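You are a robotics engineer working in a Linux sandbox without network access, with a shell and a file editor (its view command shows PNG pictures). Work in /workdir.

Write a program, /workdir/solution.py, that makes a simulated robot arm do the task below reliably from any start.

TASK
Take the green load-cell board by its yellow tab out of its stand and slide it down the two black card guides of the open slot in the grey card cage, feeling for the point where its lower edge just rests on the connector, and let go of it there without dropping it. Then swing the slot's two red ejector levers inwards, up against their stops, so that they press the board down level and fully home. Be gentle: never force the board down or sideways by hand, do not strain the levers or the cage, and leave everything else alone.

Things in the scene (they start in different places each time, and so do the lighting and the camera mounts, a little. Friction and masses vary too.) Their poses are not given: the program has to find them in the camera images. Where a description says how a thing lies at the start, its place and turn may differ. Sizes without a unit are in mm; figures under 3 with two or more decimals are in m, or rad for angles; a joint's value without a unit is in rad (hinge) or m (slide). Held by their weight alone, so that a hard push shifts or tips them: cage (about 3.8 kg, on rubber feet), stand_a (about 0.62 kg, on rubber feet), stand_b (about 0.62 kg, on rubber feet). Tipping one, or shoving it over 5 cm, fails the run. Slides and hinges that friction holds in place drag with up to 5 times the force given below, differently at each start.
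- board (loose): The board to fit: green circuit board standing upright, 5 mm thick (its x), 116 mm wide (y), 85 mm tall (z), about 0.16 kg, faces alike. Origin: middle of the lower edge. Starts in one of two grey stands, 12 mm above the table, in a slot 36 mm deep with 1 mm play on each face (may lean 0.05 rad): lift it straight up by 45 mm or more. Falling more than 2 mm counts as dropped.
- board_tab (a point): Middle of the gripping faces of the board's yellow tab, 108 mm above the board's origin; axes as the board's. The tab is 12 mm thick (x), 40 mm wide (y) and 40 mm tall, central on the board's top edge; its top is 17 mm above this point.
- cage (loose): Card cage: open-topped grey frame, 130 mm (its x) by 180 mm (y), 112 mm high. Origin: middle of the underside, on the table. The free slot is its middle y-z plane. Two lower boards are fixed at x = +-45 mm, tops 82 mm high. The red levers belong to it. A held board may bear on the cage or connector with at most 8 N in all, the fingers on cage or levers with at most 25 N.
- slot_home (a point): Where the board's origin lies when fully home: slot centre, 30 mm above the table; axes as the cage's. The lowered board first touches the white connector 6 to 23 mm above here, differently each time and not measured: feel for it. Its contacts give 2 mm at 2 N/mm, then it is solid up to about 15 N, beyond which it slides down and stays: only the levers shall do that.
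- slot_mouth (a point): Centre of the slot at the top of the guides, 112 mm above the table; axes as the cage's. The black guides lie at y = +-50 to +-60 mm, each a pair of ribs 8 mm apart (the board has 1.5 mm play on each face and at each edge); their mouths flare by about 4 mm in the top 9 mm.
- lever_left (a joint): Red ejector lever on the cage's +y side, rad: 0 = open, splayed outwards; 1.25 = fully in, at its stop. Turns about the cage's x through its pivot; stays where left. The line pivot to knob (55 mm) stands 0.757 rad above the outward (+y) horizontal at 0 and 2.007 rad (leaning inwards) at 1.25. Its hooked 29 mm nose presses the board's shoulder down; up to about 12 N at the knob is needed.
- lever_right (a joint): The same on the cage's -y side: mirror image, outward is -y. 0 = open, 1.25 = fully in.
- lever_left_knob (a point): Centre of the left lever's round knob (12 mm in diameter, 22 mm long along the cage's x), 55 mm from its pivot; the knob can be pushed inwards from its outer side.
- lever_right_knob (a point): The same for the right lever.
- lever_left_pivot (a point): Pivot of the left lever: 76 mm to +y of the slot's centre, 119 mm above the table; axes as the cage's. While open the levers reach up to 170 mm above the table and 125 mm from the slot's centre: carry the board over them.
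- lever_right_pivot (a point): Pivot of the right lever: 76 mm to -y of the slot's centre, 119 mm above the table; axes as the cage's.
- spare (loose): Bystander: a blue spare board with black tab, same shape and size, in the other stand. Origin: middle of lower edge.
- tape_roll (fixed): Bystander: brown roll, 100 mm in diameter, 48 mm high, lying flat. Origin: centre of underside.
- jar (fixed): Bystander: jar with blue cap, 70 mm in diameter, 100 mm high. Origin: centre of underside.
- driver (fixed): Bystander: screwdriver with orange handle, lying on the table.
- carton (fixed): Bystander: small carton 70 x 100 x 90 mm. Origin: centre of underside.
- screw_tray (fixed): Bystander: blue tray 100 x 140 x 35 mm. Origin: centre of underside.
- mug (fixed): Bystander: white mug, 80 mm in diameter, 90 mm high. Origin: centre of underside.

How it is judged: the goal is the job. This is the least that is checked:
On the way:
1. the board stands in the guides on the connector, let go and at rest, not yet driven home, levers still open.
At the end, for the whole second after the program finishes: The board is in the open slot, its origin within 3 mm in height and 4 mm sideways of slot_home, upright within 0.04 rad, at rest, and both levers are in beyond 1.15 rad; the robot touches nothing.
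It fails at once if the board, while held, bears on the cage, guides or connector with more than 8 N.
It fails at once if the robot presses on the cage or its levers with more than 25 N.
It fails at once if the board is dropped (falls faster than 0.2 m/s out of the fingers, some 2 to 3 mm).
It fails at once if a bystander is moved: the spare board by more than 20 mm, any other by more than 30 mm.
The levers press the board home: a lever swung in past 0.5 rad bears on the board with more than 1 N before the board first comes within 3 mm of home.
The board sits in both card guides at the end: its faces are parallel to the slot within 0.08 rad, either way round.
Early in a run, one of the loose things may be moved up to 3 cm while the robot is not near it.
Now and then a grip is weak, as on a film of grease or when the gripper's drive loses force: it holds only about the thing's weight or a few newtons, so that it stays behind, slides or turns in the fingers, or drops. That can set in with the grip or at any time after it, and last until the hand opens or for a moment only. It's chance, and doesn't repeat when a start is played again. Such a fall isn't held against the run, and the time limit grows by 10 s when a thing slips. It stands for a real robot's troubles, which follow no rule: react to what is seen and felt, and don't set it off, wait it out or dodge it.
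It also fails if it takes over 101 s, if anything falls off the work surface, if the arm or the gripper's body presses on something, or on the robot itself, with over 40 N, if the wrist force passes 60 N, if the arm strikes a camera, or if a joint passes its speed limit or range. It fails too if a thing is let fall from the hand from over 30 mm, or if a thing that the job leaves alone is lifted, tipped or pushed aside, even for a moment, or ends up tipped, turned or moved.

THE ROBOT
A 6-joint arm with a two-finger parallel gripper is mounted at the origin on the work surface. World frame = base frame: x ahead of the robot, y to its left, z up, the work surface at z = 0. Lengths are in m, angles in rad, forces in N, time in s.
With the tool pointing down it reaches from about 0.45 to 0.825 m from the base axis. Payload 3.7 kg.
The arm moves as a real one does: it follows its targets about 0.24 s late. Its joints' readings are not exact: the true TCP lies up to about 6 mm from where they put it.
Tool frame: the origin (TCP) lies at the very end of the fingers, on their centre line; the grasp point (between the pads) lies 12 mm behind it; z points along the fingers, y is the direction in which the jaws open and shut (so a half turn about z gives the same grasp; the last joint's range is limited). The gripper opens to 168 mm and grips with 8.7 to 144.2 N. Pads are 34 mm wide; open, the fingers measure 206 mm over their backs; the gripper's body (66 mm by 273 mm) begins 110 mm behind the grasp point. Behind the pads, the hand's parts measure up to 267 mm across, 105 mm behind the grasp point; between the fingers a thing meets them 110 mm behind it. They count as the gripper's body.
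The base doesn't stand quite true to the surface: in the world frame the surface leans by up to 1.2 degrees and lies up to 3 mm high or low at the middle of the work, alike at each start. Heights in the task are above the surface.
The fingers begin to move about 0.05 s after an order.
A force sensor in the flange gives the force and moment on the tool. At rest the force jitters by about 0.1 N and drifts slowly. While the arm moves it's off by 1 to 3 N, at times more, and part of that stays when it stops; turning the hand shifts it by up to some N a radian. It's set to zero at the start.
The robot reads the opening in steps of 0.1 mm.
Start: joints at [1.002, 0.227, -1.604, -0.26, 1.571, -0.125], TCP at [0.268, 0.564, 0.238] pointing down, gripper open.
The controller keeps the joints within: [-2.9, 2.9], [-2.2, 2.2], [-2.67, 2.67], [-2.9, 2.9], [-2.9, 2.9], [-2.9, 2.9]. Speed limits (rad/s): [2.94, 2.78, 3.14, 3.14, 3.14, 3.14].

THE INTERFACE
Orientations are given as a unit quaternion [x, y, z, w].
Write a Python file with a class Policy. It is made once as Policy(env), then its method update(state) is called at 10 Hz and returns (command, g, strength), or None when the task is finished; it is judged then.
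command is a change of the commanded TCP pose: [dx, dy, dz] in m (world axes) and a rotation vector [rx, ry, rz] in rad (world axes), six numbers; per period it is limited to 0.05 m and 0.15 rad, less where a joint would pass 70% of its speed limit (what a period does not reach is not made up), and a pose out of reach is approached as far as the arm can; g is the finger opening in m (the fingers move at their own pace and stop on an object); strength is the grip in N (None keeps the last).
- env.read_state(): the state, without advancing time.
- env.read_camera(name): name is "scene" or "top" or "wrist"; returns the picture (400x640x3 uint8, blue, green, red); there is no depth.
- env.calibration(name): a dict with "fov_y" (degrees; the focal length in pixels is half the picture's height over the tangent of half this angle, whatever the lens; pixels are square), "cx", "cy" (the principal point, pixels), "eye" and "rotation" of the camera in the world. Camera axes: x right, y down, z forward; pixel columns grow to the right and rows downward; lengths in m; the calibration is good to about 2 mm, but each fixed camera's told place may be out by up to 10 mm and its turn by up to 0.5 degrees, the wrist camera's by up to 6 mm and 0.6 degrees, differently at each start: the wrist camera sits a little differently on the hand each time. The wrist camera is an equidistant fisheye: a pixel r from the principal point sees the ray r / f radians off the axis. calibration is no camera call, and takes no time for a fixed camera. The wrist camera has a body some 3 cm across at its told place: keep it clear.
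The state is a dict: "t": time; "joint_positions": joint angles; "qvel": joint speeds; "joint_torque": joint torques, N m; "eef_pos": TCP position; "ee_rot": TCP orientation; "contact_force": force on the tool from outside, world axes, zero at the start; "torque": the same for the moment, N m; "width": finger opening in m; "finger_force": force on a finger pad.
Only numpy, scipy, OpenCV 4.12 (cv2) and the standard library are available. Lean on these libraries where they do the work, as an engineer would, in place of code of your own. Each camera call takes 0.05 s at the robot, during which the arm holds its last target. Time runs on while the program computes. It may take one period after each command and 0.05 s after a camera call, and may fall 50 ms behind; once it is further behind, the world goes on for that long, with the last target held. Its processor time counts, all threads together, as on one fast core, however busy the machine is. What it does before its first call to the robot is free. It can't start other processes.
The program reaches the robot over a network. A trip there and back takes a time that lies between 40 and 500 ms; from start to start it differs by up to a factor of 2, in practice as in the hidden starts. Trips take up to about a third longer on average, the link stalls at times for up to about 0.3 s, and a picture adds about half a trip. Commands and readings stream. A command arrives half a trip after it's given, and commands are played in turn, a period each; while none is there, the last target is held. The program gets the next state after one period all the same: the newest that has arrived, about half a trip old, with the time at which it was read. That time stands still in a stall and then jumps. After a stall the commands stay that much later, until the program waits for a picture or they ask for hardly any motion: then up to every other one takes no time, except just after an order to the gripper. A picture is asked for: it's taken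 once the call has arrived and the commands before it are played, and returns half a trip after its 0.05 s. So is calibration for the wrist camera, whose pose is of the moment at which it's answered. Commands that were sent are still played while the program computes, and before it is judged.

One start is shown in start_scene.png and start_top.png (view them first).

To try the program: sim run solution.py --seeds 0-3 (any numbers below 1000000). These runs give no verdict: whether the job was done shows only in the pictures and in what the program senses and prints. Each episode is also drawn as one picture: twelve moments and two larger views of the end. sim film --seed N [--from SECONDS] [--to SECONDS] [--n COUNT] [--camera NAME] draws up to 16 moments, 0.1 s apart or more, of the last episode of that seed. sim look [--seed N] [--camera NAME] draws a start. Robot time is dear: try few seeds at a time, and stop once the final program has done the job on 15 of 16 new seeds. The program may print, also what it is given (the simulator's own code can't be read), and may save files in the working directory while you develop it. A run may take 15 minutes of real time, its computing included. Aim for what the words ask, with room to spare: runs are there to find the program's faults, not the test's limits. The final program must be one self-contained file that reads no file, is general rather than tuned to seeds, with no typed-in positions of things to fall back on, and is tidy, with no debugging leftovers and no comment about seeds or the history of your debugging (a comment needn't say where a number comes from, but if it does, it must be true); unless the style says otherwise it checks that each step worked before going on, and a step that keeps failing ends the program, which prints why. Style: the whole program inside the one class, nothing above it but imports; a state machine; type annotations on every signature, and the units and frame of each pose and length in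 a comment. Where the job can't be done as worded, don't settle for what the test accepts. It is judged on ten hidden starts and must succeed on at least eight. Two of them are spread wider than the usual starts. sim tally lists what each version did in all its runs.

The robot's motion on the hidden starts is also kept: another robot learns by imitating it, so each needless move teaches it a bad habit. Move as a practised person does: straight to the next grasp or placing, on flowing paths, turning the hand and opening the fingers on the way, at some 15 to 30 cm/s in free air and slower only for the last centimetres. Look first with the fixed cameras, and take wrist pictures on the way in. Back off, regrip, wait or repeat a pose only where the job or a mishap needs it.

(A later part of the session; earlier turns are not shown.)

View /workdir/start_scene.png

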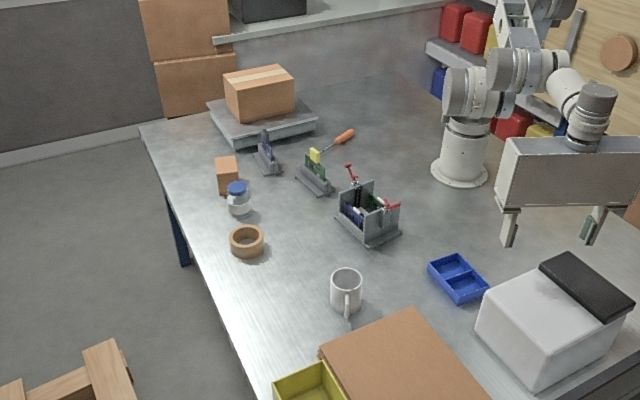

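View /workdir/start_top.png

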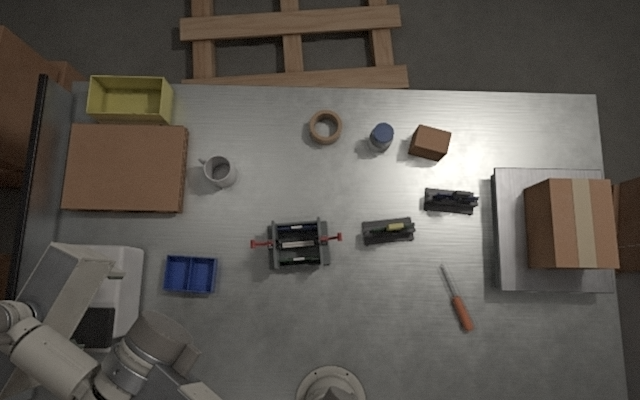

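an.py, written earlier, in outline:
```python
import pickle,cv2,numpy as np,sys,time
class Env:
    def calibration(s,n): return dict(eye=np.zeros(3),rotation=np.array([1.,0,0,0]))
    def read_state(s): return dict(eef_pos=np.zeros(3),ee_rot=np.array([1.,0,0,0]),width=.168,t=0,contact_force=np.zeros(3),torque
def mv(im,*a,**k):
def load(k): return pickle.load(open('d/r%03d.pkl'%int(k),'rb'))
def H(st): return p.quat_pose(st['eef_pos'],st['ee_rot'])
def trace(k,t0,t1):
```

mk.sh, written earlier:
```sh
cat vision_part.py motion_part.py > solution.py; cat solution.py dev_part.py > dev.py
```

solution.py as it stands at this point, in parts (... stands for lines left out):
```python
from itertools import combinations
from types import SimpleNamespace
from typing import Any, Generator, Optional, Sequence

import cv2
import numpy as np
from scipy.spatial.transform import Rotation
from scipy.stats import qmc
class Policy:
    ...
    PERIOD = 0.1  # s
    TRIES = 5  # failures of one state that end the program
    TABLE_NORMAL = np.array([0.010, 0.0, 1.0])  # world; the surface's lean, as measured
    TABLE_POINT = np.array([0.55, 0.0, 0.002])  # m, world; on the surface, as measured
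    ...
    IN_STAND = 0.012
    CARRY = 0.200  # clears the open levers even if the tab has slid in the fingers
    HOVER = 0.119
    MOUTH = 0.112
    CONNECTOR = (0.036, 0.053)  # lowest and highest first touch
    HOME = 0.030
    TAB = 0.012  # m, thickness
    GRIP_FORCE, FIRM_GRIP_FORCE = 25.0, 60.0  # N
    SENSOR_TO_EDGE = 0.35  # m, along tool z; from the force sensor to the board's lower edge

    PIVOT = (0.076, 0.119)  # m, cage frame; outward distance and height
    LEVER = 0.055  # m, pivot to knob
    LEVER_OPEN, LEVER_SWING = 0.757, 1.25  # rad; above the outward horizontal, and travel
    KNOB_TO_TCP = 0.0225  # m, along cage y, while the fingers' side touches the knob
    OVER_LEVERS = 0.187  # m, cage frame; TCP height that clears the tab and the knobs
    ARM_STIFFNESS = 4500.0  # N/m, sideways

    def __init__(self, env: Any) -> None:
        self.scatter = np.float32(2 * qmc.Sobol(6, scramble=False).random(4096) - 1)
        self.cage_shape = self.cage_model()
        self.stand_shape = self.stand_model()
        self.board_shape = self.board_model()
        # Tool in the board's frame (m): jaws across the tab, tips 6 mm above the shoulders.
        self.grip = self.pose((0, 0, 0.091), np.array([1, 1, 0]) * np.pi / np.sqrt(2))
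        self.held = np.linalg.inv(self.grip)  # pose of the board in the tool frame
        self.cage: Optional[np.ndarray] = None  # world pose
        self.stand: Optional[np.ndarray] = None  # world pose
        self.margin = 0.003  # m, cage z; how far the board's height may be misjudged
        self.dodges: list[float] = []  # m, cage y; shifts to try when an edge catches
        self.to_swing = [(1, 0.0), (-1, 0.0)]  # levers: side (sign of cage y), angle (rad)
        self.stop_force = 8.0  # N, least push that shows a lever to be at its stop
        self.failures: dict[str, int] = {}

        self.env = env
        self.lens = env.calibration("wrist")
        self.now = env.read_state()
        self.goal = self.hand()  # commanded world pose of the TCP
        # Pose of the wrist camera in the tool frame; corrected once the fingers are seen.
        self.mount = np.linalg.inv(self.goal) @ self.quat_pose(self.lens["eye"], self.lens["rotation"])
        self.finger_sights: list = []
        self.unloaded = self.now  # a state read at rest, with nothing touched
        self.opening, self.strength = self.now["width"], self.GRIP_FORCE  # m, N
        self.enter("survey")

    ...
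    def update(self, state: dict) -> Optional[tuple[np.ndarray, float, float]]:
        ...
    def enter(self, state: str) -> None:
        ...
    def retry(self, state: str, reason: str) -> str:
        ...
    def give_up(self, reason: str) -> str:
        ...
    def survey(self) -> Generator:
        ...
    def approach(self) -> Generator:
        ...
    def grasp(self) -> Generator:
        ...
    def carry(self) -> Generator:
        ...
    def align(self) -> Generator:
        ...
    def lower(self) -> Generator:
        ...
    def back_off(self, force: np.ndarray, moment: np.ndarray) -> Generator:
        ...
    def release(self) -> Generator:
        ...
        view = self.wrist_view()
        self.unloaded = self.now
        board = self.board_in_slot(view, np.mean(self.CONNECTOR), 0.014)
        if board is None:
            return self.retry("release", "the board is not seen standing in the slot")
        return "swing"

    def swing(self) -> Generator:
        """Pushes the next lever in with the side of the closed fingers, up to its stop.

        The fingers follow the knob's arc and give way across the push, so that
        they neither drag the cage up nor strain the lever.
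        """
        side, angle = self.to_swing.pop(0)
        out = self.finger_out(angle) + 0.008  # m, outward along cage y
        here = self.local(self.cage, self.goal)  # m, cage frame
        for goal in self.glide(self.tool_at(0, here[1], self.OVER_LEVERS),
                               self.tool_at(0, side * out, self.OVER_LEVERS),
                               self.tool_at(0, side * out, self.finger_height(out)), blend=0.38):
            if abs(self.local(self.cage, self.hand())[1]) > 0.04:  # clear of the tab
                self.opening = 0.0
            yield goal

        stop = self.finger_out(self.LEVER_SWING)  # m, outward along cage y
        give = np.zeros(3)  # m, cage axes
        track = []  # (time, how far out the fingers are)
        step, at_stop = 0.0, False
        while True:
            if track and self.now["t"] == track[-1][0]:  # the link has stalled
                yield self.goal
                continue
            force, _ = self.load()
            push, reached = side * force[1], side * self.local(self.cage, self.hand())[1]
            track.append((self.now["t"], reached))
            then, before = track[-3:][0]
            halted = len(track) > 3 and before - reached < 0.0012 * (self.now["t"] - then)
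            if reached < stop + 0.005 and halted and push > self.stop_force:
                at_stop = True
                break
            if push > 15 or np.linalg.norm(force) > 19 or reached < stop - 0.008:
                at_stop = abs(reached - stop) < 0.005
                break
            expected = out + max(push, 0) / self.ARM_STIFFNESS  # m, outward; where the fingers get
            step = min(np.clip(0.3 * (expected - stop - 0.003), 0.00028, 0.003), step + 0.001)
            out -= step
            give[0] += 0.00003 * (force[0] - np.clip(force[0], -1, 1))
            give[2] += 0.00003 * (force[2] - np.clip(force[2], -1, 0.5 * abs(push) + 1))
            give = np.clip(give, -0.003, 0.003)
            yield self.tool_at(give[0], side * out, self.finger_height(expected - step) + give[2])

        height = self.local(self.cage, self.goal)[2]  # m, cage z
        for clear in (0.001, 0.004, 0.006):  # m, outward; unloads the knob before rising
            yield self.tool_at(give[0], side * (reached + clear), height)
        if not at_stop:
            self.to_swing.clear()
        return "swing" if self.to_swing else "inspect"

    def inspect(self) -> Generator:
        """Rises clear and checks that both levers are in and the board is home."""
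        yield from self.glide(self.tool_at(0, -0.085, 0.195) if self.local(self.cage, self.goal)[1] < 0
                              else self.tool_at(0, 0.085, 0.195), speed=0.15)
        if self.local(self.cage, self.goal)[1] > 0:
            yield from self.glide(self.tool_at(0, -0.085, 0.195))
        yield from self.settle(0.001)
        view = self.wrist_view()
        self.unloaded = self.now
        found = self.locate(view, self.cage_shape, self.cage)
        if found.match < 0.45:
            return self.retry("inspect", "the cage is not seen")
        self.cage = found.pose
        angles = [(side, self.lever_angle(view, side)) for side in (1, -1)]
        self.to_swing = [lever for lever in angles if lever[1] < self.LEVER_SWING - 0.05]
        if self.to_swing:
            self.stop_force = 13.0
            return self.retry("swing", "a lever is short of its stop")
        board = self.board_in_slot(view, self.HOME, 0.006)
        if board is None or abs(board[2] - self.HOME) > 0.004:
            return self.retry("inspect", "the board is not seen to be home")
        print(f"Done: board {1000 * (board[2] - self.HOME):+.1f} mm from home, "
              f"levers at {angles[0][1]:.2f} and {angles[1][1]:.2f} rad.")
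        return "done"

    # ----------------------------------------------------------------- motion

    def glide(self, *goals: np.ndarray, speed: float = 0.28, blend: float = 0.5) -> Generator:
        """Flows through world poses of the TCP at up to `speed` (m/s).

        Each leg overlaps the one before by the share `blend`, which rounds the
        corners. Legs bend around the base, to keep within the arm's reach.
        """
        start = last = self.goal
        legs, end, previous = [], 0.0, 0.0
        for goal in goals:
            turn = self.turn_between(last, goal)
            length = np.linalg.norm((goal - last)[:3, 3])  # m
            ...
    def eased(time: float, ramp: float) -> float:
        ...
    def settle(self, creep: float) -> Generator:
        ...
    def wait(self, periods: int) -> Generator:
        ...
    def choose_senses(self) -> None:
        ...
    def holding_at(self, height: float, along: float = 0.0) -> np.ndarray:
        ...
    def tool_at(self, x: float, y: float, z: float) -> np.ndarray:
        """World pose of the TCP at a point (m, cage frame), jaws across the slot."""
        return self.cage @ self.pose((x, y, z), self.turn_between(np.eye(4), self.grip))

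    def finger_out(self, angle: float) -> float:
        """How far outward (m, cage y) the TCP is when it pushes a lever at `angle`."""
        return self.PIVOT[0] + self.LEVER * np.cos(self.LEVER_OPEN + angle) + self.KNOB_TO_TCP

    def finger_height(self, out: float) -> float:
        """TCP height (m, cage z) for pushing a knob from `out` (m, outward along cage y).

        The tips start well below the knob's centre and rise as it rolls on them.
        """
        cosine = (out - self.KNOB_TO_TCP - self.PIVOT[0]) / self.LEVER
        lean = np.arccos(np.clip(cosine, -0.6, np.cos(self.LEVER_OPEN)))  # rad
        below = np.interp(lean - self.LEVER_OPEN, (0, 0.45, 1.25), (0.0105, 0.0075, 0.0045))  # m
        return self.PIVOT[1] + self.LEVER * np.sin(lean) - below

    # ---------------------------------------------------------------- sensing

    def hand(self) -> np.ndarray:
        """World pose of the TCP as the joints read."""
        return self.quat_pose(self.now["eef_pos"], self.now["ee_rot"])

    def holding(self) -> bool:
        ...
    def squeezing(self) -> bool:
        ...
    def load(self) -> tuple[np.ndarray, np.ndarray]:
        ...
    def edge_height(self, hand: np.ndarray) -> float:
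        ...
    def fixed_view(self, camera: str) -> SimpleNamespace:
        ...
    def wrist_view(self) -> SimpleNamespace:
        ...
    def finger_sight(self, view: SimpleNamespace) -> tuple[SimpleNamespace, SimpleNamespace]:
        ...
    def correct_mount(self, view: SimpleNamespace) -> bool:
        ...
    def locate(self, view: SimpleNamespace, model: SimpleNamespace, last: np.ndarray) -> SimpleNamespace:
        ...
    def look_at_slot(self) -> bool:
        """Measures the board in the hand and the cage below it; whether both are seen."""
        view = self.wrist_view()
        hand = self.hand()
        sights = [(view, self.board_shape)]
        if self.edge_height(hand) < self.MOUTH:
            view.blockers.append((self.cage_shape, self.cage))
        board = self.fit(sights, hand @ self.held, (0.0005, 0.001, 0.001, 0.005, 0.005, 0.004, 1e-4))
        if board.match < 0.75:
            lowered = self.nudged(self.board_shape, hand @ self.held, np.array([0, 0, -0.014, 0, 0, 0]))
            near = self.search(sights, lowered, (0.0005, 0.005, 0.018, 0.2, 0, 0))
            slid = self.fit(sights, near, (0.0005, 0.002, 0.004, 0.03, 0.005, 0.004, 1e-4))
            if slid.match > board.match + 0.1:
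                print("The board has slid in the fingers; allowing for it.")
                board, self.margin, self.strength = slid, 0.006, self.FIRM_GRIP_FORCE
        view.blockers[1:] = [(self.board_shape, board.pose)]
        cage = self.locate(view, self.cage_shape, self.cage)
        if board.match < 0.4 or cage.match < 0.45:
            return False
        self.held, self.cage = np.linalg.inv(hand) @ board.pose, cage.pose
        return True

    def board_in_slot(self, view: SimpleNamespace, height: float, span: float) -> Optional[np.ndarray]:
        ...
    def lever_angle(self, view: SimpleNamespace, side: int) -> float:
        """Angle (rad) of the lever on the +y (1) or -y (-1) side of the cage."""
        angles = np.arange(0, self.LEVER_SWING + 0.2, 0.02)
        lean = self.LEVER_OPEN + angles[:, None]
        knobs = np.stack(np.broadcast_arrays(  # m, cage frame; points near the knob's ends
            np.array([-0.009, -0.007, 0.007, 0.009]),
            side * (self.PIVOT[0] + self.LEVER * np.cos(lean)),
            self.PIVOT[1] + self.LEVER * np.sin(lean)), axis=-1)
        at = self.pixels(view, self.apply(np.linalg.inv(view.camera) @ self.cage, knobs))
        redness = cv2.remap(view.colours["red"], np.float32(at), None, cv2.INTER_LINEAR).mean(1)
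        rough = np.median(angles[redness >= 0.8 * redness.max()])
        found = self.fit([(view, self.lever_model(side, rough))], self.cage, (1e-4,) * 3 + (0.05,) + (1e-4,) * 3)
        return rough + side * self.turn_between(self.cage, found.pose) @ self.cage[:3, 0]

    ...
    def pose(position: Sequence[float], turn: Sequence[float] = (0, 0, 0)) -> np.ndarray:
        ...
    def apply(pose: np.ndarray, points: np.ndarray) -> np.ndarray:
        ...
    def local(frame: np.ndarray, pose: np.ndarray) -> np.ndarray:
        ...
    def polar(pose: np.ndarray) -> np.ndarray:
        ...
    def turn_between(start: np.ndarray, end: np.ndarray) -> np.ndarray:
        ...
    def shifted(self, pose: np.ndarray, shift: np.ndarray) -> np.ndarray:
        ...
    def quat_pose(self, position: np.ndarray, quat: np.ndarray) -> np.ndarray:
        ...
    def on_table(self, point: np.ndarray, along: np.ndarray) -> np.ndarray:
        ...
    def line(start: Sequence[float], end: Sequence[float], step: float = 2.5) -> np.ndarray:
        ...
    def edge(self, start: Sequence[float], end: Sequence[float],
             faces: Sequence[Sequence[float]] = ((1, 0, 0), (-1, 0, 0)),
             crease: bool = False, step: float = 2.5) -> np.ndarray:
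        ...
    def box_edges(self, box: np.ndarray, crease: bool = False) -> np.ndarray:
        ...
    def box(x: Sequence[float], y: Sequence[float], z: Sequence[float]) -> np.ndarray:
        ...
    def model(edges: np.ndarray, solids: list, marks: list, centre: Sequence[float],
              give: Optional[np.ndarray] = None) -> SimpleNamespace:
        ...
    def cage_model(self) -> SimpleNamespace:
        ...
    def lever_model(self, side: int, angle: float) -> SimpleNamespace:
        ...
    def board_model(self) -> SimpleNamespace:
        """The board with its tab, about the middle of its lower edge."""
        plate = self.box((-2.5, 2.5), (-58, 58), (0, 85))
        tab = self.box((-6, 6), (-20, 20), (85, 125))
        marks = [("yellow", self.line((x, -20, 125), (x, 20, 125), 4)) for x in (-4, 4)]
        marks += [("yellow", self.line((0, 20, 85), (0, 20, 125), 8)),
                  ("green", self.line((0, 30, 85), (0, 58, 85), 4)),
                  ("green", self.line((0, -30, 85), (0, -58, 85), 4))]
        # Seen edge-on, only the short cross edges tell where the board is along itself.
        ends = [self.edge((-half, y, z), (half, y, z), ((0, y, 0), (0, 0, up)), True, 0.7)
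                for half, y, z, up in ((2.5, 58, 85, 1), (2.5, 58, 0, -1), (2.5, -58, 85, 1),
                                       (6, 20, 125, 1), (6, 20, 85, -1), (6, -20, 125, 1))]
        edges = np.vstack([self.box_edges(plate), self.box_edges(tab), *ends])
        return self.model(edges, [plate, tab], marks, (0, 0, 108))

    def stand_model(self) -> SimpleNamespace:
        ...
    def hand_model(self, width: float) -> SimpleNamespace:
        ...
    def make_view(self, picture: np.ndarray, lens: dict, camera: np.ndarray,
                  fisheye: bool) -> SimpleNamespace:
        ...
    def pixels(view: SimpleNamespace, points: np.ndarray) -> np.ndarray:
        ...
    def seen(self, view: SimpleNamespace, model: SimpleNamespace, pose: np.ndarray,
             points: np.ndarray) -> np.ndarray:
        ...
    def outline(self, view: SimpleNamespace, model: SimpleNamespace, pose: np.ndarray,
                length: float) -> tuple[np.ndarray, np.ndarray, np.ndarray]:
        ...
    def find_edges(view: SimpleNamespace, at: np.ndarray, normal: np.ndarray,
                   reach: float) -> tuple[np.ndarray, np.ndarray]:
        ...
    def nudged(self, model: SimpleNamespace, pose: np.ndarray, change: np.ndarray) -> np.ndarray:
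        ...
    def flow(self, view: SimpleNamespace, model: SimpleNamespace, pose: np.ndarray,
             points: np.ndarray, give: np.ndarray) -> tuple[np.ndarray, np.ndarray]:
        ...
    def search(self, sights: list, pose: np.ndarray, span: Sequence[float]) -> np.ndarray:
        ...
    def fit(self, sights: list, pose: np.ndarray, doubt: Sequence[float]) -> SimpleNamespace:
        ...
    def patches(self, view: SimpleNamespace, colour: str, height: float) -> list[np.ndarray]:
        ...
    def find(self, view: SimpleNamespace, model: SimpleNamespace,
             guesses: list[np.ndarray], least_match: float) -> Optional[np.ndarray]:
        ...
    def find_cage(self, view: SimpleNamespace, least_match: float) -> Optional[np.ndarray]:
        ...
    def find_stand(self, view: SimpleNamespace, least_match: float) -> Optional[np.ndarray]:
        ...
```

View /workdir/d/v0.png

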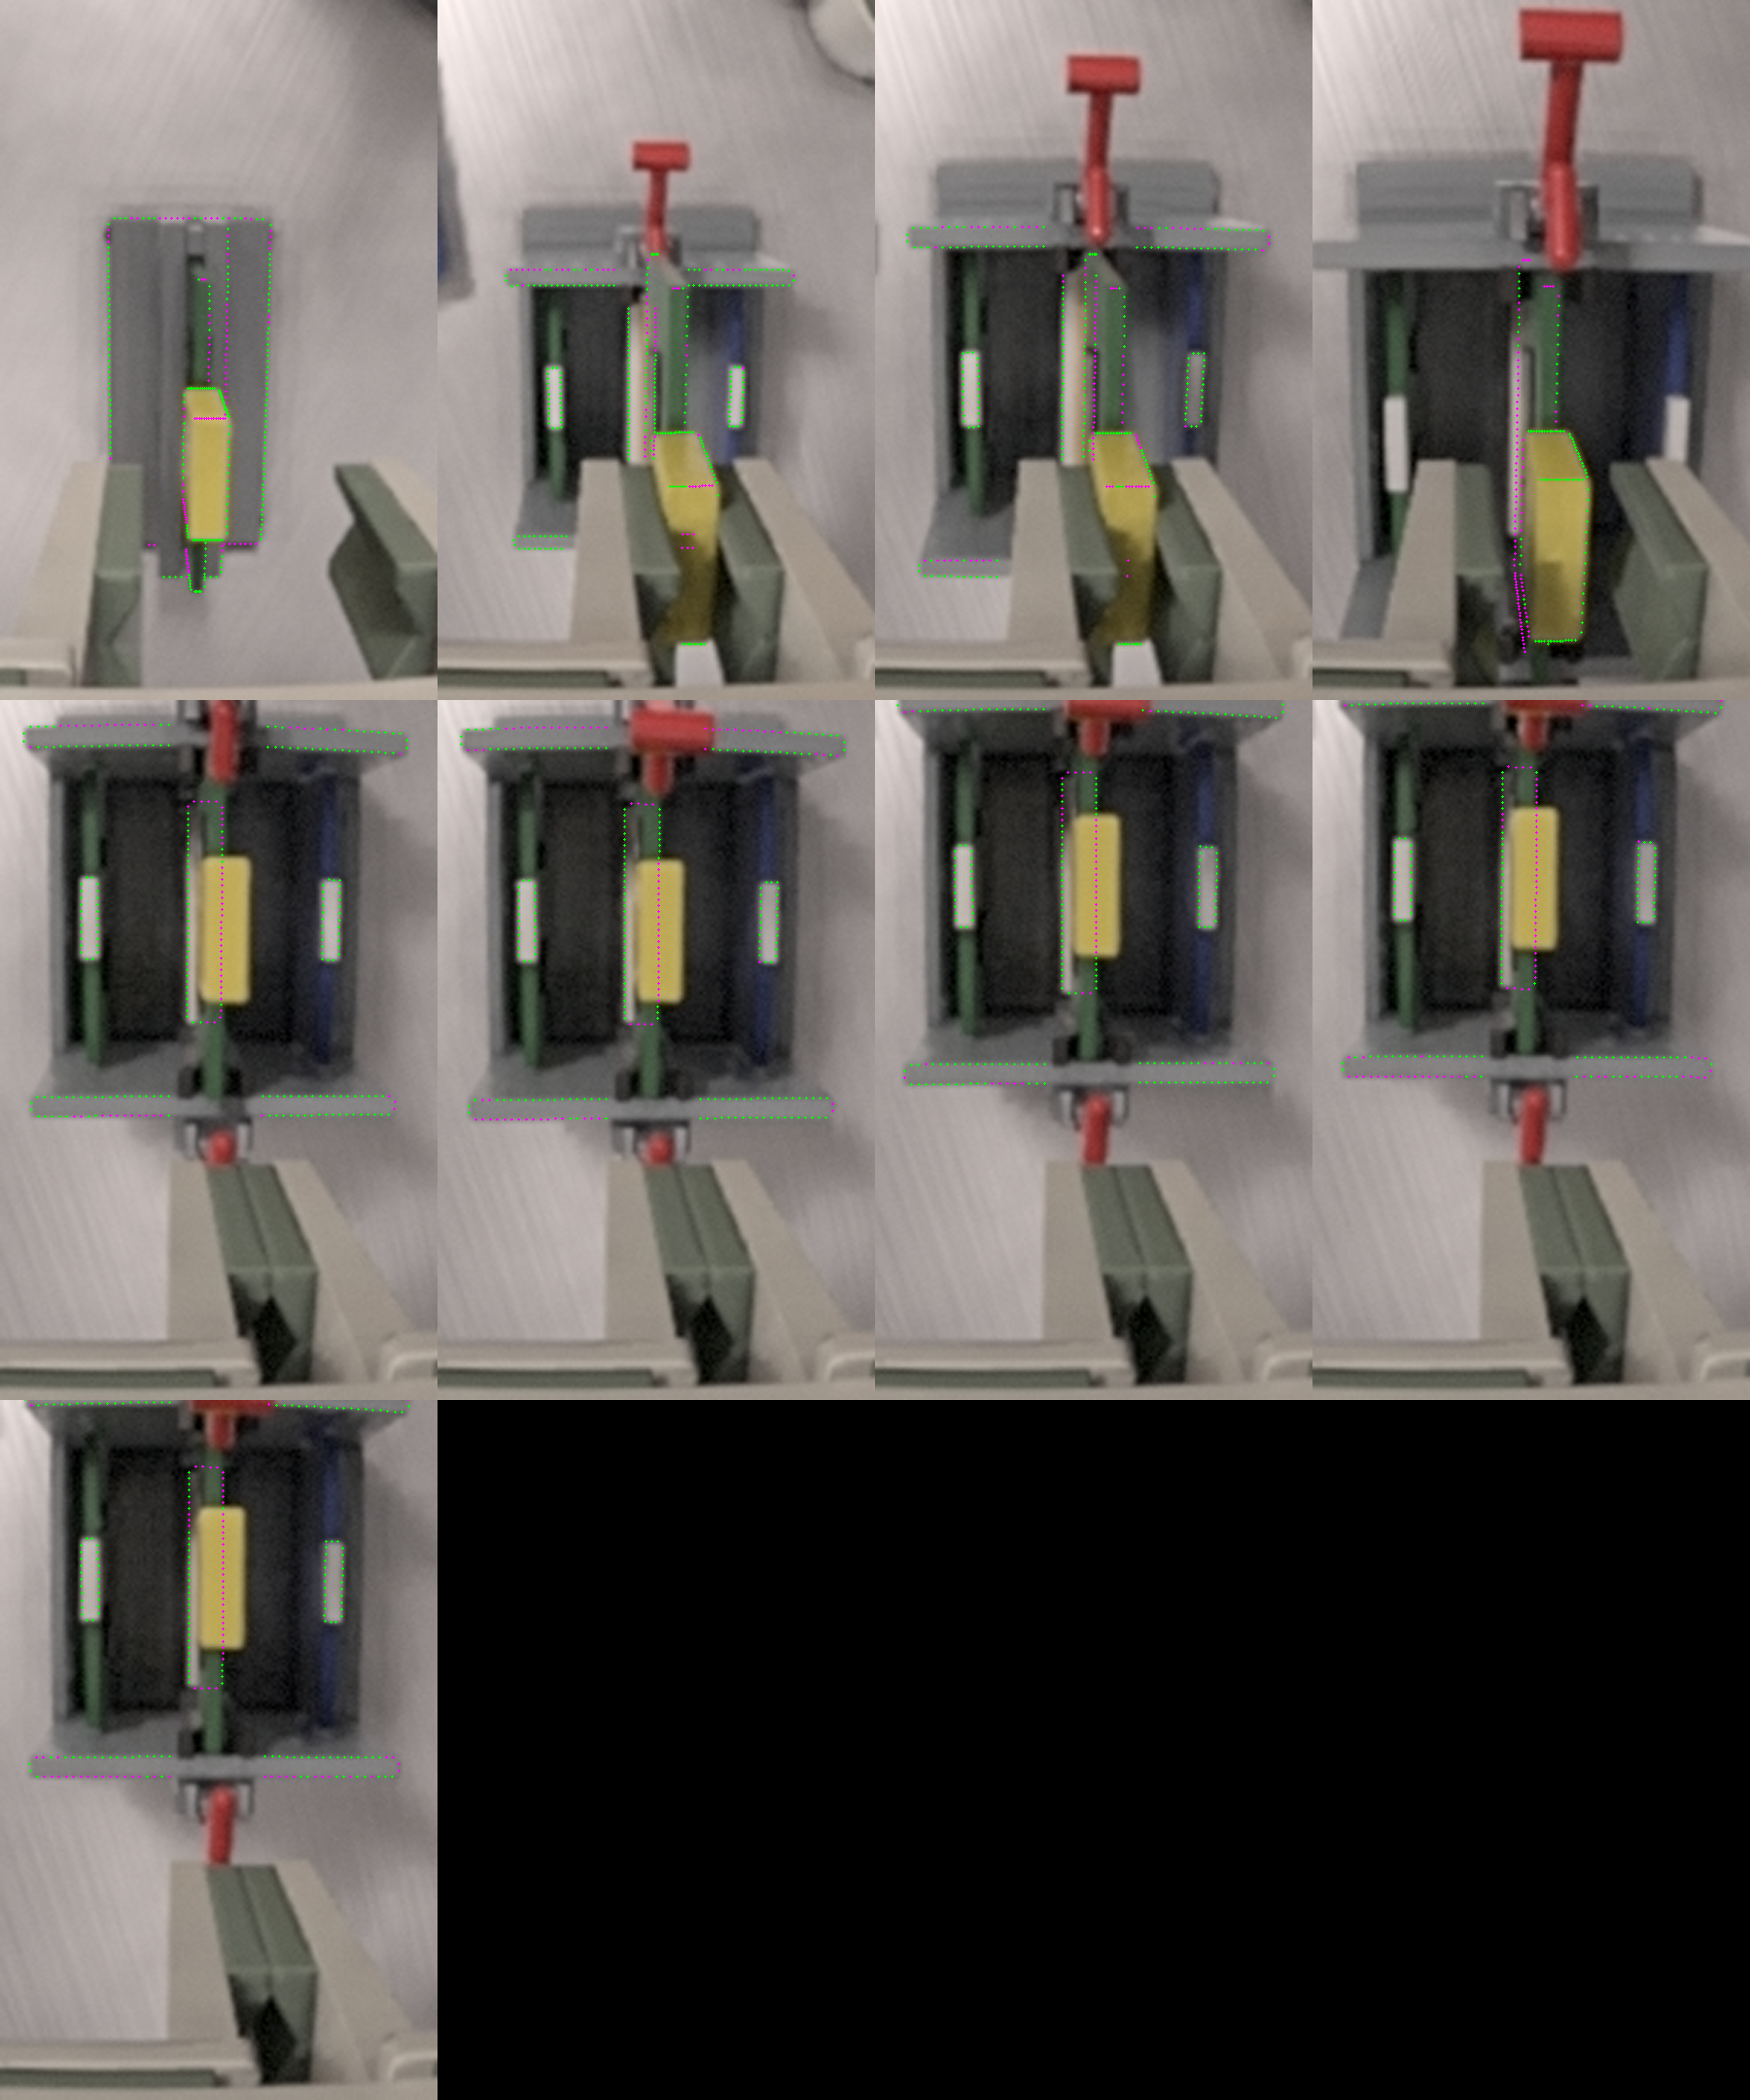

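```bash
cd /workdir; python3 an.py 2 52 57.2 | cut -c1-140 | awk 'NR%2==0'; python3 an.py 2 12.5 22.8 | cut -c1-140 | awk 'NR%4==0'
```

```text
52.13 swing tcp [ -0.41 -85.69 167.15] lead [ 0.41  6.54 -1.36] bz 76.4 F [-0.35 -1.41 -0.07] T [-6.24  0.61  1.51] w 0.4 0.0
52.33 swing tcp [ -0.14 -81.88 166.75] lead [ 0.14  3.3  -1.13] bz 76.0 F [-0.23 -1.5  -0.5 ] T [-3.59 -2.59  1.64] w 0.4 0.0
52.52 swing tcp [  0.07 -79.84 166.54] lead [-0.07  1.82 -1.1 ] bz 75.7 F [ 0.07 -1.42 -0.19] T [-4.12 -0.76  0.73] w 0.4 0.0
52.73 swing tcp [  0.13 -78.78 166.26] lead [-0.13  1.33 -1.01] bz 75.5 F [ 0.08 -1.23 -0.66] T [-4.69 -2.03  0.68] w 0.4 0.0
52.92 swing tcp [  0.18 -78.13 166.16] lead [-0.18  1.23 -1.08] bz 75.4 F [ 0.24 -1.54 -0.14] T [-5.37 -2.14  0.41] w 0.4 0.0
53.12 swing tcp [  0.17 -77.54 165.95] lead [-0.17  1.2  -1.1 ] bz 75.1 F [-0.03 -1.16  0.15] T [-5.23 -1.43 -0.37] w 0.4 0.0
53.33 swing tcp [  0.19 -76.94 165.78] lead [-0.19  1.17 -1.13] bz 75.0 F [ 0.15 -1.16  0.26] T [-4.1  -2.45  0.15] w 0.4 0.0
53.52 swing tcp [  0.13 -76.33 165.55] lead [-0.13  1.11 -1.11] bz 74.7 F [ 0.31 -1.21  0.28] T [-3.75 -0.66  0.48] w 0.4 0.0
53.73 swing tcp [  0.12 -75.72 165.33] lead [-0.12  1.07 -1.12] bz 74.5 F [ 0.01 -1.35 -0.04] T [-5.46 -1.4   1.12] w 0.4 0.0
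53.92 swing tcp [  0.1  -75.18 165.12] lead [-0.1   1.08 -1.17] bz 74.3 F [-0.1  -1.49 -0.18] T [-6.02 -1.43  0.7 ] w 0.4 0.0
54.12 swing tcp [  0.13 -74.6  164.89] lead [-0.13  1.07 -1.2 ] bz 74.1 F [ 0.17 -1.62  0.37] T [-5.42 -1.79  1.16] w 0.4 0.0
54.31 swing tcp [  0.12 -74.07 164.7 ] lead [-0.12  1.09 -1.32] bz 73.9 F [-0.   -1.35  0.68] T [-5.09 -0.37  1.74] w 0.4 0.0
54.53 swing tcp [  0.1  -73.44 164.38] lead [-0.1   1.03 -1.37] bz 73.6 F [-0.24 -0.79  0.33] T [-4.64 -0.93  0.15] w 0.4 0.0
54.73 swing tcp [  0.1  -72.9  164.12] lead [-0.1   1.05 -1.38] bz 73.3 F [-0.35 -0.99  0.29] T [-3.62  0.76  0.8 ] w 0.4 0.0
54.92 swing tcp [  0.11 -72.38 163.77] lead [-0.11  1.08 -1.35] bz 73.0 F [-0.41 -0.9   0.09] T [-3.48  1.82  1.34] w 0.4 0.0
55.12 swing tcp [  0.14 -71.8  163.52] lead [-0.14  1.06 -1.4 ] bz 72.7 F [-0.3  -1.12  0.07] T [-4.44 -0.43  0.87] w 0.4 0.0
55.32 swing tcp [  0.12 -71.27 163.21] lead [-0.12  1.1  -1.44] bz 72.4 F [-0.19 -0.96  0.04] T [-3.62 -0.9   0.52] w 0.4 0.0
55.52 swing tcp [  0.11 -70.68 162.88] lead [-0.11  1.06 -1.45] bz 72.1 F [-0.28 -0.94  0.21] T [-3.44 -0.95 -0.22] w 0.4 0.0
55.73 swing tcp [  0.13 -70.09 162.54] lead [-0.13  1.03 -1.41] bz 71.7 F [ 0.04 -1.27 -0.12] T [-4.81 -0.41  0.54] w 0.4 0.0
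55.92 swing tcp [  0.12 -69.58 162.22] lead [-0.12  1.09 -1.46] bz 71.4 F [-0.03 -1.12 -0.11] T [-4.47 -0.46  0.28] w 0.4 0.0
56.12 swing tcp [  0.09 -68.98 161.87] lead [-0.09  1.04 -1.45] bz 71.1 F [-0.19 -1.3  -0.09] T [-4.88 -0.45  1.75] w 0.4 0.0
56.33 swing tcp [  0.1  -68.42 161.48] lead [-0.1   1.04 -1.42] bz 70.7 F [-0.08 -1.4  -0.38] T [-5.36 -1.03  0.32] w 0.4 0.0
56.53 swing tcp [  0.1  -67.86 161.15] lead [-0.1   1.04 -1.49] bz 70.3 F [ 0.07 -1.28 -0.07] T [-5.38 -2.24  1.98] w 0.4 0.0
56.73 swing tcp [  0.13 -67.28 160.87] lead [-0.13  1.03 -1.6 ] bz 70.1 F [ 0.07 -1.34  0.39] T [-5.04 -0.7   0.56] w 0.4 0.0
56.93 swing tcp [  0.13 -66.73 160.47] lead [-0.13 -4.29 -1.2 ] bz 69.7 F [-0.22 -1.35  0.02] T [-5.98 -1.95  1.9 ] w 0.4 0.0
57.12 inspec tcp [  0.11 -66.19 160.06] lead [-0.11 -7.2   0.31] bz 69.3 F [-0.39 -1.14  0.5 ] T [-3.49  0.77  0.82] w 0.4 0.0
12.88 lower tcp [  0.18  -0.9  206.53] lead [-0.2  -0.28 -1.73] bz 115.7 F [-0.2   0.17  0.27] T [ 1.77 -1.12  0.66] w 11.9 24.9
13.28 lower tcp [  0.12  -0.74 205.52] lead [-0.15 -0.43 -1.71] bz 114.7 F [-0.08 -0.26 -0.04] T [-1.06 -1.3   0.7 ] w 11.9 24.9
13.68 lower tcp [  0.11  -0.73 204.48] lead [-0.14 -0.44 -1.67] bz 113.7 F [-0.39 -0.28  0.33] T [-0.34  0.25  0.69] w 11.9 24.9
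14.07 lower tcp [  0.09  -0.74 203.46] lead [-0.12 -0.43 -1.66] bz 112.7 F [-0.43 -0.06  0.42] T [0.94 0.3  0.93] w 11.9 24.9
14.48 lower tcp [  0.09  -0.74 202.47] lead [-0.12 -0.43 -1.66] bz 111.7 F [-0.52 -0.27  0.4 ] T [-0.23 -0.02  1.08] w 11.9 24.9
14.88 lower tcp [  0.11  -0.73 201.49] lead [-0.13 -0.44 -1.69] bz 110.7 F [-0.3  -0.46  0.11] T [ 0.17 -0.32  0.42] w 11.9 24.9
15.28 lower tcp [  0.09  -0.73 200.47] lead [-0.12 -0.44 -1.67] bz 109.7 F [-0.3  -0.32  0.35] T [-1.2   0.62  1.06] w 11.9 24.9
15.67 lower tcp [  0.13  -0.75 199.52] lead [-0.15 -0.43 -2.07] bz 108.7 F [-0.04 -0.42 -0.03] T [-0.85 -0.41  0.2 ] w 11.9 24.9
16.08 lower tcp [  0.12  -0.73 198.17] lead [-0.15 -0.44 -6.22] bz 107.4 F [-0.07 -0.22  0.12] T [ 1.63 -0.59  1.07] w 11.9 24.9
16.40 lower tcp [  0.18  -0.74 194.96] lead [ -0.2   -0.43 -18.45] bz 104.2 F [-1.   -0.88  0.56] T [-0.84  0.96  0.58] w 11.9 24.9
16.86 lower tcp [  0.19  -0.78 181.08] lead [ -0.22  -0.39 -20.57] bz 90.3 F [ 0.22 -0.33  0.65] T [ 0.83 -0.29 -0.41] w 11.9 24.9
17.27 lower tcp [  0.22  -0.82 164.69] lead [ -0.25  -0.36 -14.55] bz 73.9 F [ 0.21 -0.41  0.19] T [-1.14 -2.65  0.14] w 11.9 24.9
17.67 lower tcp [  0.16  -0.9  152.57] lead [-0.18 -0.27 -4.96] bz 61.8 F [-0.95 -0.51 -0.31] T [-0.91 -0.82  1.13] w 11.9 24.9
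18.08 lower tcp [  0.15  -0.68 148.71] lead [-0.17 -0.49 -2.3 ] bz 57.9 F [0.03 0.16 0.23] T [-0.12 -2.99  0.43] w 11.9 24.9
18.48 lower tcp [  0.12  -0.69 147.3 ] lead [-0.15 -0.48 -2.1 ] bz 56.5 F [ 0.28 -0.37  0.35] T [-0.1  -9.57  2.82] w 11.9 24.9
18.88 lower tcp [  0.11  -0.69 146.06] lead [-0.13 -0.48 -2.06] bz 55.3 F [ 0.07 -0.29  0.21] T [ -0.05 -13.94   2.59] w 11.9 24.9
19.27 lower tcp [  0.09  -0.71 144.83] lead [-0.09 -0.46 -2.02] bz 54.0 F [ 0.13 -0.23  0.27] T [ -0.46 -16.48   2.42] w 11.9 24.9
19.67 lower tcp [  0.11  -0.7  143.65] lead [-0.08 -0.47 -2.04] bz 52.8 F [0.03 0.23 0.24] T [  1.54 -15.79   1.63] w 11.9 24.9
20.07 lower tcp [  0.12  -0.68 142.42] lead [-0.07 -0.49 -2.01] bz 51.6 F [0.2  0.21 0.47] T [  1.44 -13.38   2.02] w 11.9 24.9
20.47 lower tcp [  0.14  -0.7  141.24] lead [-0.09 -0.47 -2.04] bz 50.4 F [ 0.25 -0.33  0.31] T [  0.03 -12.8    2.23] w 11.9 24.9
20.88 lower tcp [  0.14  -0.69 140.03] lead [-0.08 -0.48 -2.03] bz 49.2 F [ 0.4  -0.31  0.52] T [  0.4  -11.04   1.92] w 11.9 24.9
21.28 lower tcp [  0.14  -0.67 138.8 ] lead [-0.08 -0.5  -2.  ] bz 48.0 F [-0.15  0.29  0.61] T [ 1.22 -9.54  1.7 ] w 11.9 24.9
21.66 lower tcp [  0.16  -0.67 137.69] lead [-0.1  -0.5  -2.08] bz 46.9 F [-0.14  0.28  0.03] T [ 0.25 -9.89  1.26] w 11.9 24.9
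22.07 lower tcp [  0.2   -0.73 136.44] lead [-0.13 -0.45 -2.03] bz 45.6 F [-0.17  0.01  0.43] T [ 1.   -7.21  1.04] w 11.9 24.9
22.48 lower tcp [  0.2   -0.74 135.25] lead [-0.14 -0.43 -1.74] bz 44.4 F [0.14 0.23 0.29] T [ 1.17 -7.88  1.5 ] w 11.9 24.9
```

```bash
cd /workdir; python3 - <<'E'
s=open('solution.py').read()
a=s.index("    def swing(");b=s.index("    # ----------------------------------------------------------------- motion")
s=s[:a]+'''    def swing(self) -> Generator:
        """Takes the closed fingers round to the next lever's knob and pushes it in."""
        side, angle = self.to_swing.pop(0)
        out = self.finger_out(angle) + 0.008  # m, outward along cage y
        along = self.local(self.cage, self.goal)[1]  # m, cage y
        for goal in self.glide(self.tool_at(0, along, self.OVER_LEVERS),
                               self.tool_at(0, side * out, self.OVER_LEVERS),
                               self.tool_at(0, side * out, self.finger_height(out)), blend=0.38):
            if abs(self.local(self.cage, self.hand())[1]) > 0.04:  # clear of the tab
                self.opening = 0.0
            yield goal
        at_stop = yield from self.push_lever(side, out)
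        x, _, z = self.local(self.cage, self.goal)  # m, cage frame
        along = self.local(self.cage, self.hand())[1]  # m, cage y
        for clear in (0.001, 0.004, 0.006):  # m, outward; unloads the knob before rising
            yield self.tool_at(x, along + side * clear, z)
        return "swing" if at_stop and self.to_swing else "inspect"

    def push_lever(self, side: int, out: float) -> Generator:
        """Follows a knob's arc from `out` (m, outward along cage y); whether the stop was felt.

        A stiff lever takes about as much force as slides the cage. So the harder
        the push, the slower it goes, and once the lever is upright the fingers
        also bear down on the knob, which holds the cage on its feet.
        """
        stop = self.finger_out(self.LEVER_SWING)  # m, outward along cage y
        give = np.zeros(3)  # m, cage axes; yielded to the forces across the push
        track = []  # (time, how far out the fingers are in m)
        step = steady = 0.0  # m per period; N, the push smoothed
        while True:
            if track and self.now["t"] == track[-1][0]:  # the link has stalled
                yield self.goal
                continue
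            force, _ = self.load()
            push, reached = side * force[1], side * self.local(self.cage, self.hand())[1]
            track.append((self.now["t"], reached))
            then, before = track[-3:][0]
            halted = len(track) > 3 and before - reached < 0.001 * (self.now["t"] - then)
            if reached < stop + 0.005 and halted and push > self.stop_force:
                return reached > stop - 0.005
            if push > 19 or np.linalg.norm(force) > 22 or reached < stop - 0.007:
                return False
            steady += 0.5 * (max(push, 0) - steady)
            expected = out + steady / self.ARM_STIFFNESS  # m, outward; where the fingers get to
            fastest = np.interp(push, (4, 8, 12), (0.003, 0.0014, 0.0007))
            step = min(np.clip(0.3 * (expected - stop - 0.003), 0.00025, fastest), step + 0.001)
            out -= step
            share = np.interp(self.lever_pushed(expected), (0, 0.45, 0.6, 0.8), (-0.8, -0.2, 0.1, 0.55))
            down = min(share * steady, 8.0)  # N, cage z; wanted on the knob
            give += 0.00003 * np.array([force[0], 0, force[2] - down]) * (push > 1.5)
            give = np.clip(give, -0.003, 0.003)
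            height = self.finger_height(expected - step) + give[2] - 0.5 * down / self.ARM_STIFFNESS
            yield self.tool_at(give[0], side * out, height)

    def inspect(self) -> Generator:
        """Rises clear and checks that both levers are in and the board is home."""
        along = self.local(self.cage, self.goal)[1]  # m, cage y
        path = [self.tool_at(0, along, 0.195)]
        if along > 0:  # only from the far side does the camera see both levers
            path.append(self.tool_at(0, -0.085, 0.195))
        yield from self.glide(*path, speed=0.2, blend=0.38)
        yield from self.settle(0.001)
        view = self.wrist_view()
        self.unloaded = self.now
        view.blockers.append((self.board_shape, self.cage @ self.pose((0, 0, self.HOME))))
        found = self.locate(view, self.cage_shape, self.cage)
        if found.match < 0.45:
            return self.retry("inspect", "the cage is not seen")
        self.cage = found.pose
        angles = [(side, self.lever_angle(view, side)) for side in (1, -1)]
        self.to_swing = sorted((lever for lever in angles if lever[1] < self.LEVER_SWING - 0.05),
                               key=itemgetter(1))
        if self.to_swing:
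            self.stop_force += 2
            return self.retry("swing", "a lever is short of its stop")
        board = self.board_in_slot(view, self.HOME, 0.006)  # m, cage frame
        if board is None or abs(board[2] - self.HOME) > 0.004:
            return self.retry("inspect", "the board is not seen to be home")
        print(f"Done: board {1000 * (board[2] - self.HOME):+.1f} mm from home, "
              f"levers at {angles[0][1]:.2f} and {angles[1][1]:.2f} rad.")
        return "done"

'''+s[b:]
s=s.replace("from types import","from operator import itemgetter\nfrom types import")
a=s.index("    def finger_height(");b=s.index("    # ---------------------------------------------------------------- sensing")
s=s[:a]+'''    def lever_pushed(self, out: float) -> float:
        """A lever's angle (rad) when the TCP that pushes it is `out` (m, outward along cage y)."""
        cosine = (out - self.KNOB_TO_TCP - self.PIVOT[0]) / self.LEVER
        return max(np.arccos(np.clip(cosine, -0.6, 1)) - self.LEVER_OPEN, 0)

    def finger_height(self, out: float) -> float:
        """TCP height (m, cage z) for pushing a knob from `out` (m, outward along cage y).

        The tips start well below the knob's centre and rise as it rolls on them.
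        """
        angle = self.lever_pushed(out)
        below = 0.011 - 0.0055 * angle  # m
        return self.PIVOT[1] + self.LEVER * np.sin(self.LEVER_OPEN + angle) - below

'''+s[b:]
s=s.replace("ARM_STIFFNESS = 4500.0  # N/m, sideways","ARM_STIFFNESS = 4000.0  # N/m")
s=s.replace('''        rough = np.median(angles[redness''','''        if redness.max() < 0.5:  # an open knob may be out of sight
            return 0.0
        rough = np.median(angles[redness''')
s=s.replace('''        return self.model(edges, [plate, tab], marks''','''        chips = self.box((-6, 6), (-44, 44), (38, 76))
        return self.model(edges, [plate, tab, chips], marks''')
s=s.replace("board = self.fit(sights, hand @ self.held, (0.0005, 0.001, 0.001, 0.005, 0.005, 0.004, 1e-4))","board = self.fit(sights, hand @ self.held, (0.0004, 0.001, 0.001, 0.005, 0.003, 0.003, 1e-4))")
open('solution.py','w').write(s)
E
cat >> an.py <<'E'
E
cat > sm.py <<'E'
from an import *
for k in sys.argv[1:]:
    P,L,F=load(k);print('== run',k)
    def ft(l): C=l['cage'][:3,:3];return (l['st']['contact_force']-l['unl']['contact_force'])@C,(l['st']['torque']-l['unl']['torque'])@C
    def loc(l): return p.local(l['cage'],H(l['st']))*1e3
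    lo=[l for l in L if l['state']=='lower']
    if lo:
        f=np.array([ft(l)[0] for l in lo]);t=np.array([ft(l)[1] for l in lo])/.35;z=np.array([p.local(l['cage'],H(l['st'])@l['held'])[2]*1e3 for l in lo]);pre=z>z.min()+2.5
        print(' lower: endz %.1f maxFz %.1f preFz %.2f..%.2f side x %.2f..%.2f y %.2f..%.2f'%(z[-1],f[:,2].max(),f[pre,2].min(),f[pre,2].max(),(-t[pre,1]).min(),(-t[pre,1]).max(),t[pre,0].min(),t[pre,0].max()),'held',lo[0]['held'][:3,3]*1e3,p.turn_between(p.grip.T,lo[0]['held'])*1e3,'cage n',lo[0]['cage'][:3,2]*1e3,lo[0]['cage'][:3,3]*1e3)
    for sd in (1,-1):
        sw=[l for l in L if l['state'] in('swing','inspect') and sd*loc(l)[1]>50 and sd*ft(l)[1][0]>.35]
        if sw:
            f=np.array([ft(l)[0] for l in sw]);y=np.array([sd*loc(l)[1] for l in sw]);o=np.argsort(y)
            print(' lever %+d stop %.1f z %.1f peak %.1f'%(sd,y.min(),loc(sw[y.argmin()])[2],np.linalg.norm(f,axis=1).max()),f[np.linalg.norm(f,axis=1).argmax()],' '.join('%d:%.0f/%.0f'%(Y,np.interp(Y,y[o],sd*f[o,1]),np.interp(Y,y[o],f[o,2])) for Y in(132,122,112,104,96,88,80)))
    print(' fits',' '.join('%s%d:%.2f'%(f['name'][0],f['pic'],f['match']) for f in F))
    c=[f for f in F if f['name']=='cage_shape' and f['match']>.45]
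    if len(c)>2: print(' cage moved',p.local(lo[0]['cage'],c[-1]['pose']@p.pose((0,0,.112)))*1e3, 'hand',[f['pose'][:3,3]*1e3 for f in F if f['name']=='hand'][0])
E
sh mk.sh; sim run dev.py --seeds 0,2-4; python3 sm.py 3 4 5 6
```

```text
seed 0: ran (48.08 s, 0.52 s of it while the program computed)
  peaks (forces smoothed over 0.04 s; joint_speed as a share of its limit): {'wrist_N': 19.41, 'joint_speed': 0.32}
  printed:
    Done: board +0.4 mm from home, levers at 1.26 and 1.26 rad.
    /workdir/d/r003.pkl  survey@0.1 approach@0.8 grasp@4.8 carry@6.5 align@11.3 lower@12.6 release@24.0 swing@24.7 swing@35.6 inspect@45.4 done@46.7
seed 2: ran (44.51 s, 0.42 s of it while the program computed)
  peaks (forces smoothed over 0.04 s; joint_speed as a share of its limit): {'wrist_N': 20.12, 'joint_speed': 0.23}
  printed:
    Done: board +1.9 mm from home, levers at 1.25 and 1.26 rad.
    /workdir/d/r004.pkl  survey@0.1 approach@0.6 grasp@5.4 carry@7.1 align@12.7 lower@14.3 release@22.7 swing@23.2 swing@33.3 inspect@41.8 done@43.1
seed 3: ran (29.02 s, 0.48 s of it while the program computed)
  peaks (forces smoothed over 0.04 s; joint_speed as a share of its limit): {'wrist_N': 6.42, 'joint_speed': 0.22}
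  printed:
    The board has slid in the fingers; allowing for it.
    In 'lower': the board met something above the connector; going on from 'align'.
    In 'lower': the board met something above the connector; going on from 'align'.
    In 'lower': the board met something above the connector; going on from 'align'.
    In 'lower': the board met something above the connector; going on from 'align'.
    Stopped in 'lower': the board met something above the connector, 5 times over.
    /workdir/d/r005.pkl  survey@0.1 approach@0.7 grasp@5.3 carry@7.0 align@11.9 lower@13.8 align@18.8 lower@20.1 align@21.4 lower@22.9 align@23.4 lower@25.0 align@25.6 lower@27.1 stopped@27.6
seed 4: ran (46.28 s, 0.46 s of it while the program computed)
  peaks (forces smoothed over 0.04 s; joint_speed as a share of its limit): {'wrist_N': 19.67, 'joint_speed': 0.22}
  printed:
    Done: board -2.2 mm from home, levers at 1.24 and 1.27 rad.
    /workdir/d/r006.pkl  survey@0.1 approach@0.7 grasp@5.0 carry@6.7 align@11.1 lower@12.3 release@24.0 swing@24.5 swing@32.6 inspect@43.6 done@44.9
seed 0 drawn, picture: /workdir/pics/film_12_0.png
seed 2 drawn, picture: /workdir/pics/film_12_2.png
seed 3 drawn, picture: /workdir/pics/film_12_3.png
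seed 4 drawn, picture: /workdir/pics/film_12_4.png
4 run
== run 3
 lower: endz 41.0 maxFz 2.9 preFz -0.86..1.21 side x -0.13..0.02 y -1.94..0.03 held [ 0.21 -0.16 92.37] [-0.93 -0.96  0.06] cage n [  7.97  -1.32 999.97] [491.58 204.51   3.58]
 lever +1 stop 76.8 z 166.0 peak 19.7 [ 0.57 18.57  6.54] 132:9/-4 122:10/-2 112:10/-0 104:11/4 96:15/9 88:14/7 80:13/8
 lever -1 stop 72.0 z 165.8 peak 19.5 [ -4.19 -15.32  11.38] 132:10/-0 122:14/10 112:6/-5 104:8/2 96:8/5 88:7/2 80:6/4
 fits c0:0.95 s0:0.62 h2:0.71 s2:0.33 s2:0.68 b3:0.78 c3:0.26 c3:0.88 b4:0.63 b4:0.72 c4:0.82 b5:0.87 c6:0.80 h6:0.69 h6:0.56 b6:0.70
 cage moved [  0.36  -0.23 110.92] hand [-2.56  1.25 -1.22]
== run 4
 lower: endz 50.1 maxFz 2.6 preFz -0.82..1.08 side x -0.12..-0.04 y -0.02..0.05 held [ 1.36 -0.05 93.01] [-2.71  8.14 -0.26] cage n [ -3.74  -2.22 999.99] [528.3  239.21   2.5 ]
 lever +1 stop 77.4 z 165.2 peak 20.3 [ 1.01 19.27  6.35] 132:7/-6 122:8/-4 112:10/-2 104:15/5 96:14/8 88:14/7 80:13/7
 lever -1 stop 72.4 z 164.9 peak 14.6 [ -4.08 -11.3    8.28] 132:6/-2 122:7/1 112:8/5 104:6/4 96:5/2 88:5/3 80:4/2
 fits c0:0.99 s0:0.62 h2:0.81 s2:0.53 s2:0.65 b3:0.84 c3:0.53 c3:0.87 b4:0.76 c4:0.91 b5:0.83 c6:0.83 h6:0.94 h6:0.62 b6:0.64
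 cage moved [  0.14   0.18 111.82] hand [-3.52  1.02  1.36]
== run 5
 lower: endz 120.6 maxFz 1.3 preFz -0.33..1.09 side x -0.10..0.09 y -0.39..0.57 held [ 4.65 -0.41 87.12] [ 4.23 25.69 -2.44] cage n [  9.23   0.4  999.96] [575.37  68.51   3.34]
 fits c0:0.95 s0:0.64 h2:0.85 s2:0.58 s2:0.60 b3:0.69 b3:0.75 c3:0.25 c3:0.90 b4:0.73 b4:0.85 c4:0.90 b5:0.74 b5:0.82 c5:0.84 b6:0.79 c6:0.85 b7:0.84 c7:0.90 b8:0.93 c8:0.85
 cage moved [  0.04  -0.09 111.71] hand [ 1.14 -0.17 -1.76]
== run 6
 lower: endz 39.8 maxFz 3.2 preFz -0.58..0.66 side x -0.09..0.03 y -0.01..0.11 held [ 0.42  0.26 91.67] [0.25 6.09 1.57] cage n [  8.86   2.72 999.96] [563.88 108.68   1.96]
 lever +1 stop 77.1 z 164.5 peak 16.1 [ 0.52 15.01  5.84] 132:6/-5 122:6/-4 112:7/-3 104:7/1 96:11/3 88:12/8 80:12/6
 lever -1 stop 62.8 z 188.8 peak 19.9 [-10.14 -14.5    9.02] 132:6/-6 122:11/0 112:14/9 104:9/-3 96:11/9 88:9/7 80:9/6
 fits c0:0.93 s0:0.79 h2:0.84 s2:0.36 s2:0.81 b3:0.67 b3:0.68 c3:0.17 c3:0.91 b4:0.84 c4:0.86 b5:0.57 c6:0.82 h6:0.88 h6:0.81 b6:0.76
 cage moved [  0.72  -0.02 112.33] hand [ 1.78 -0.23  5.32]
```

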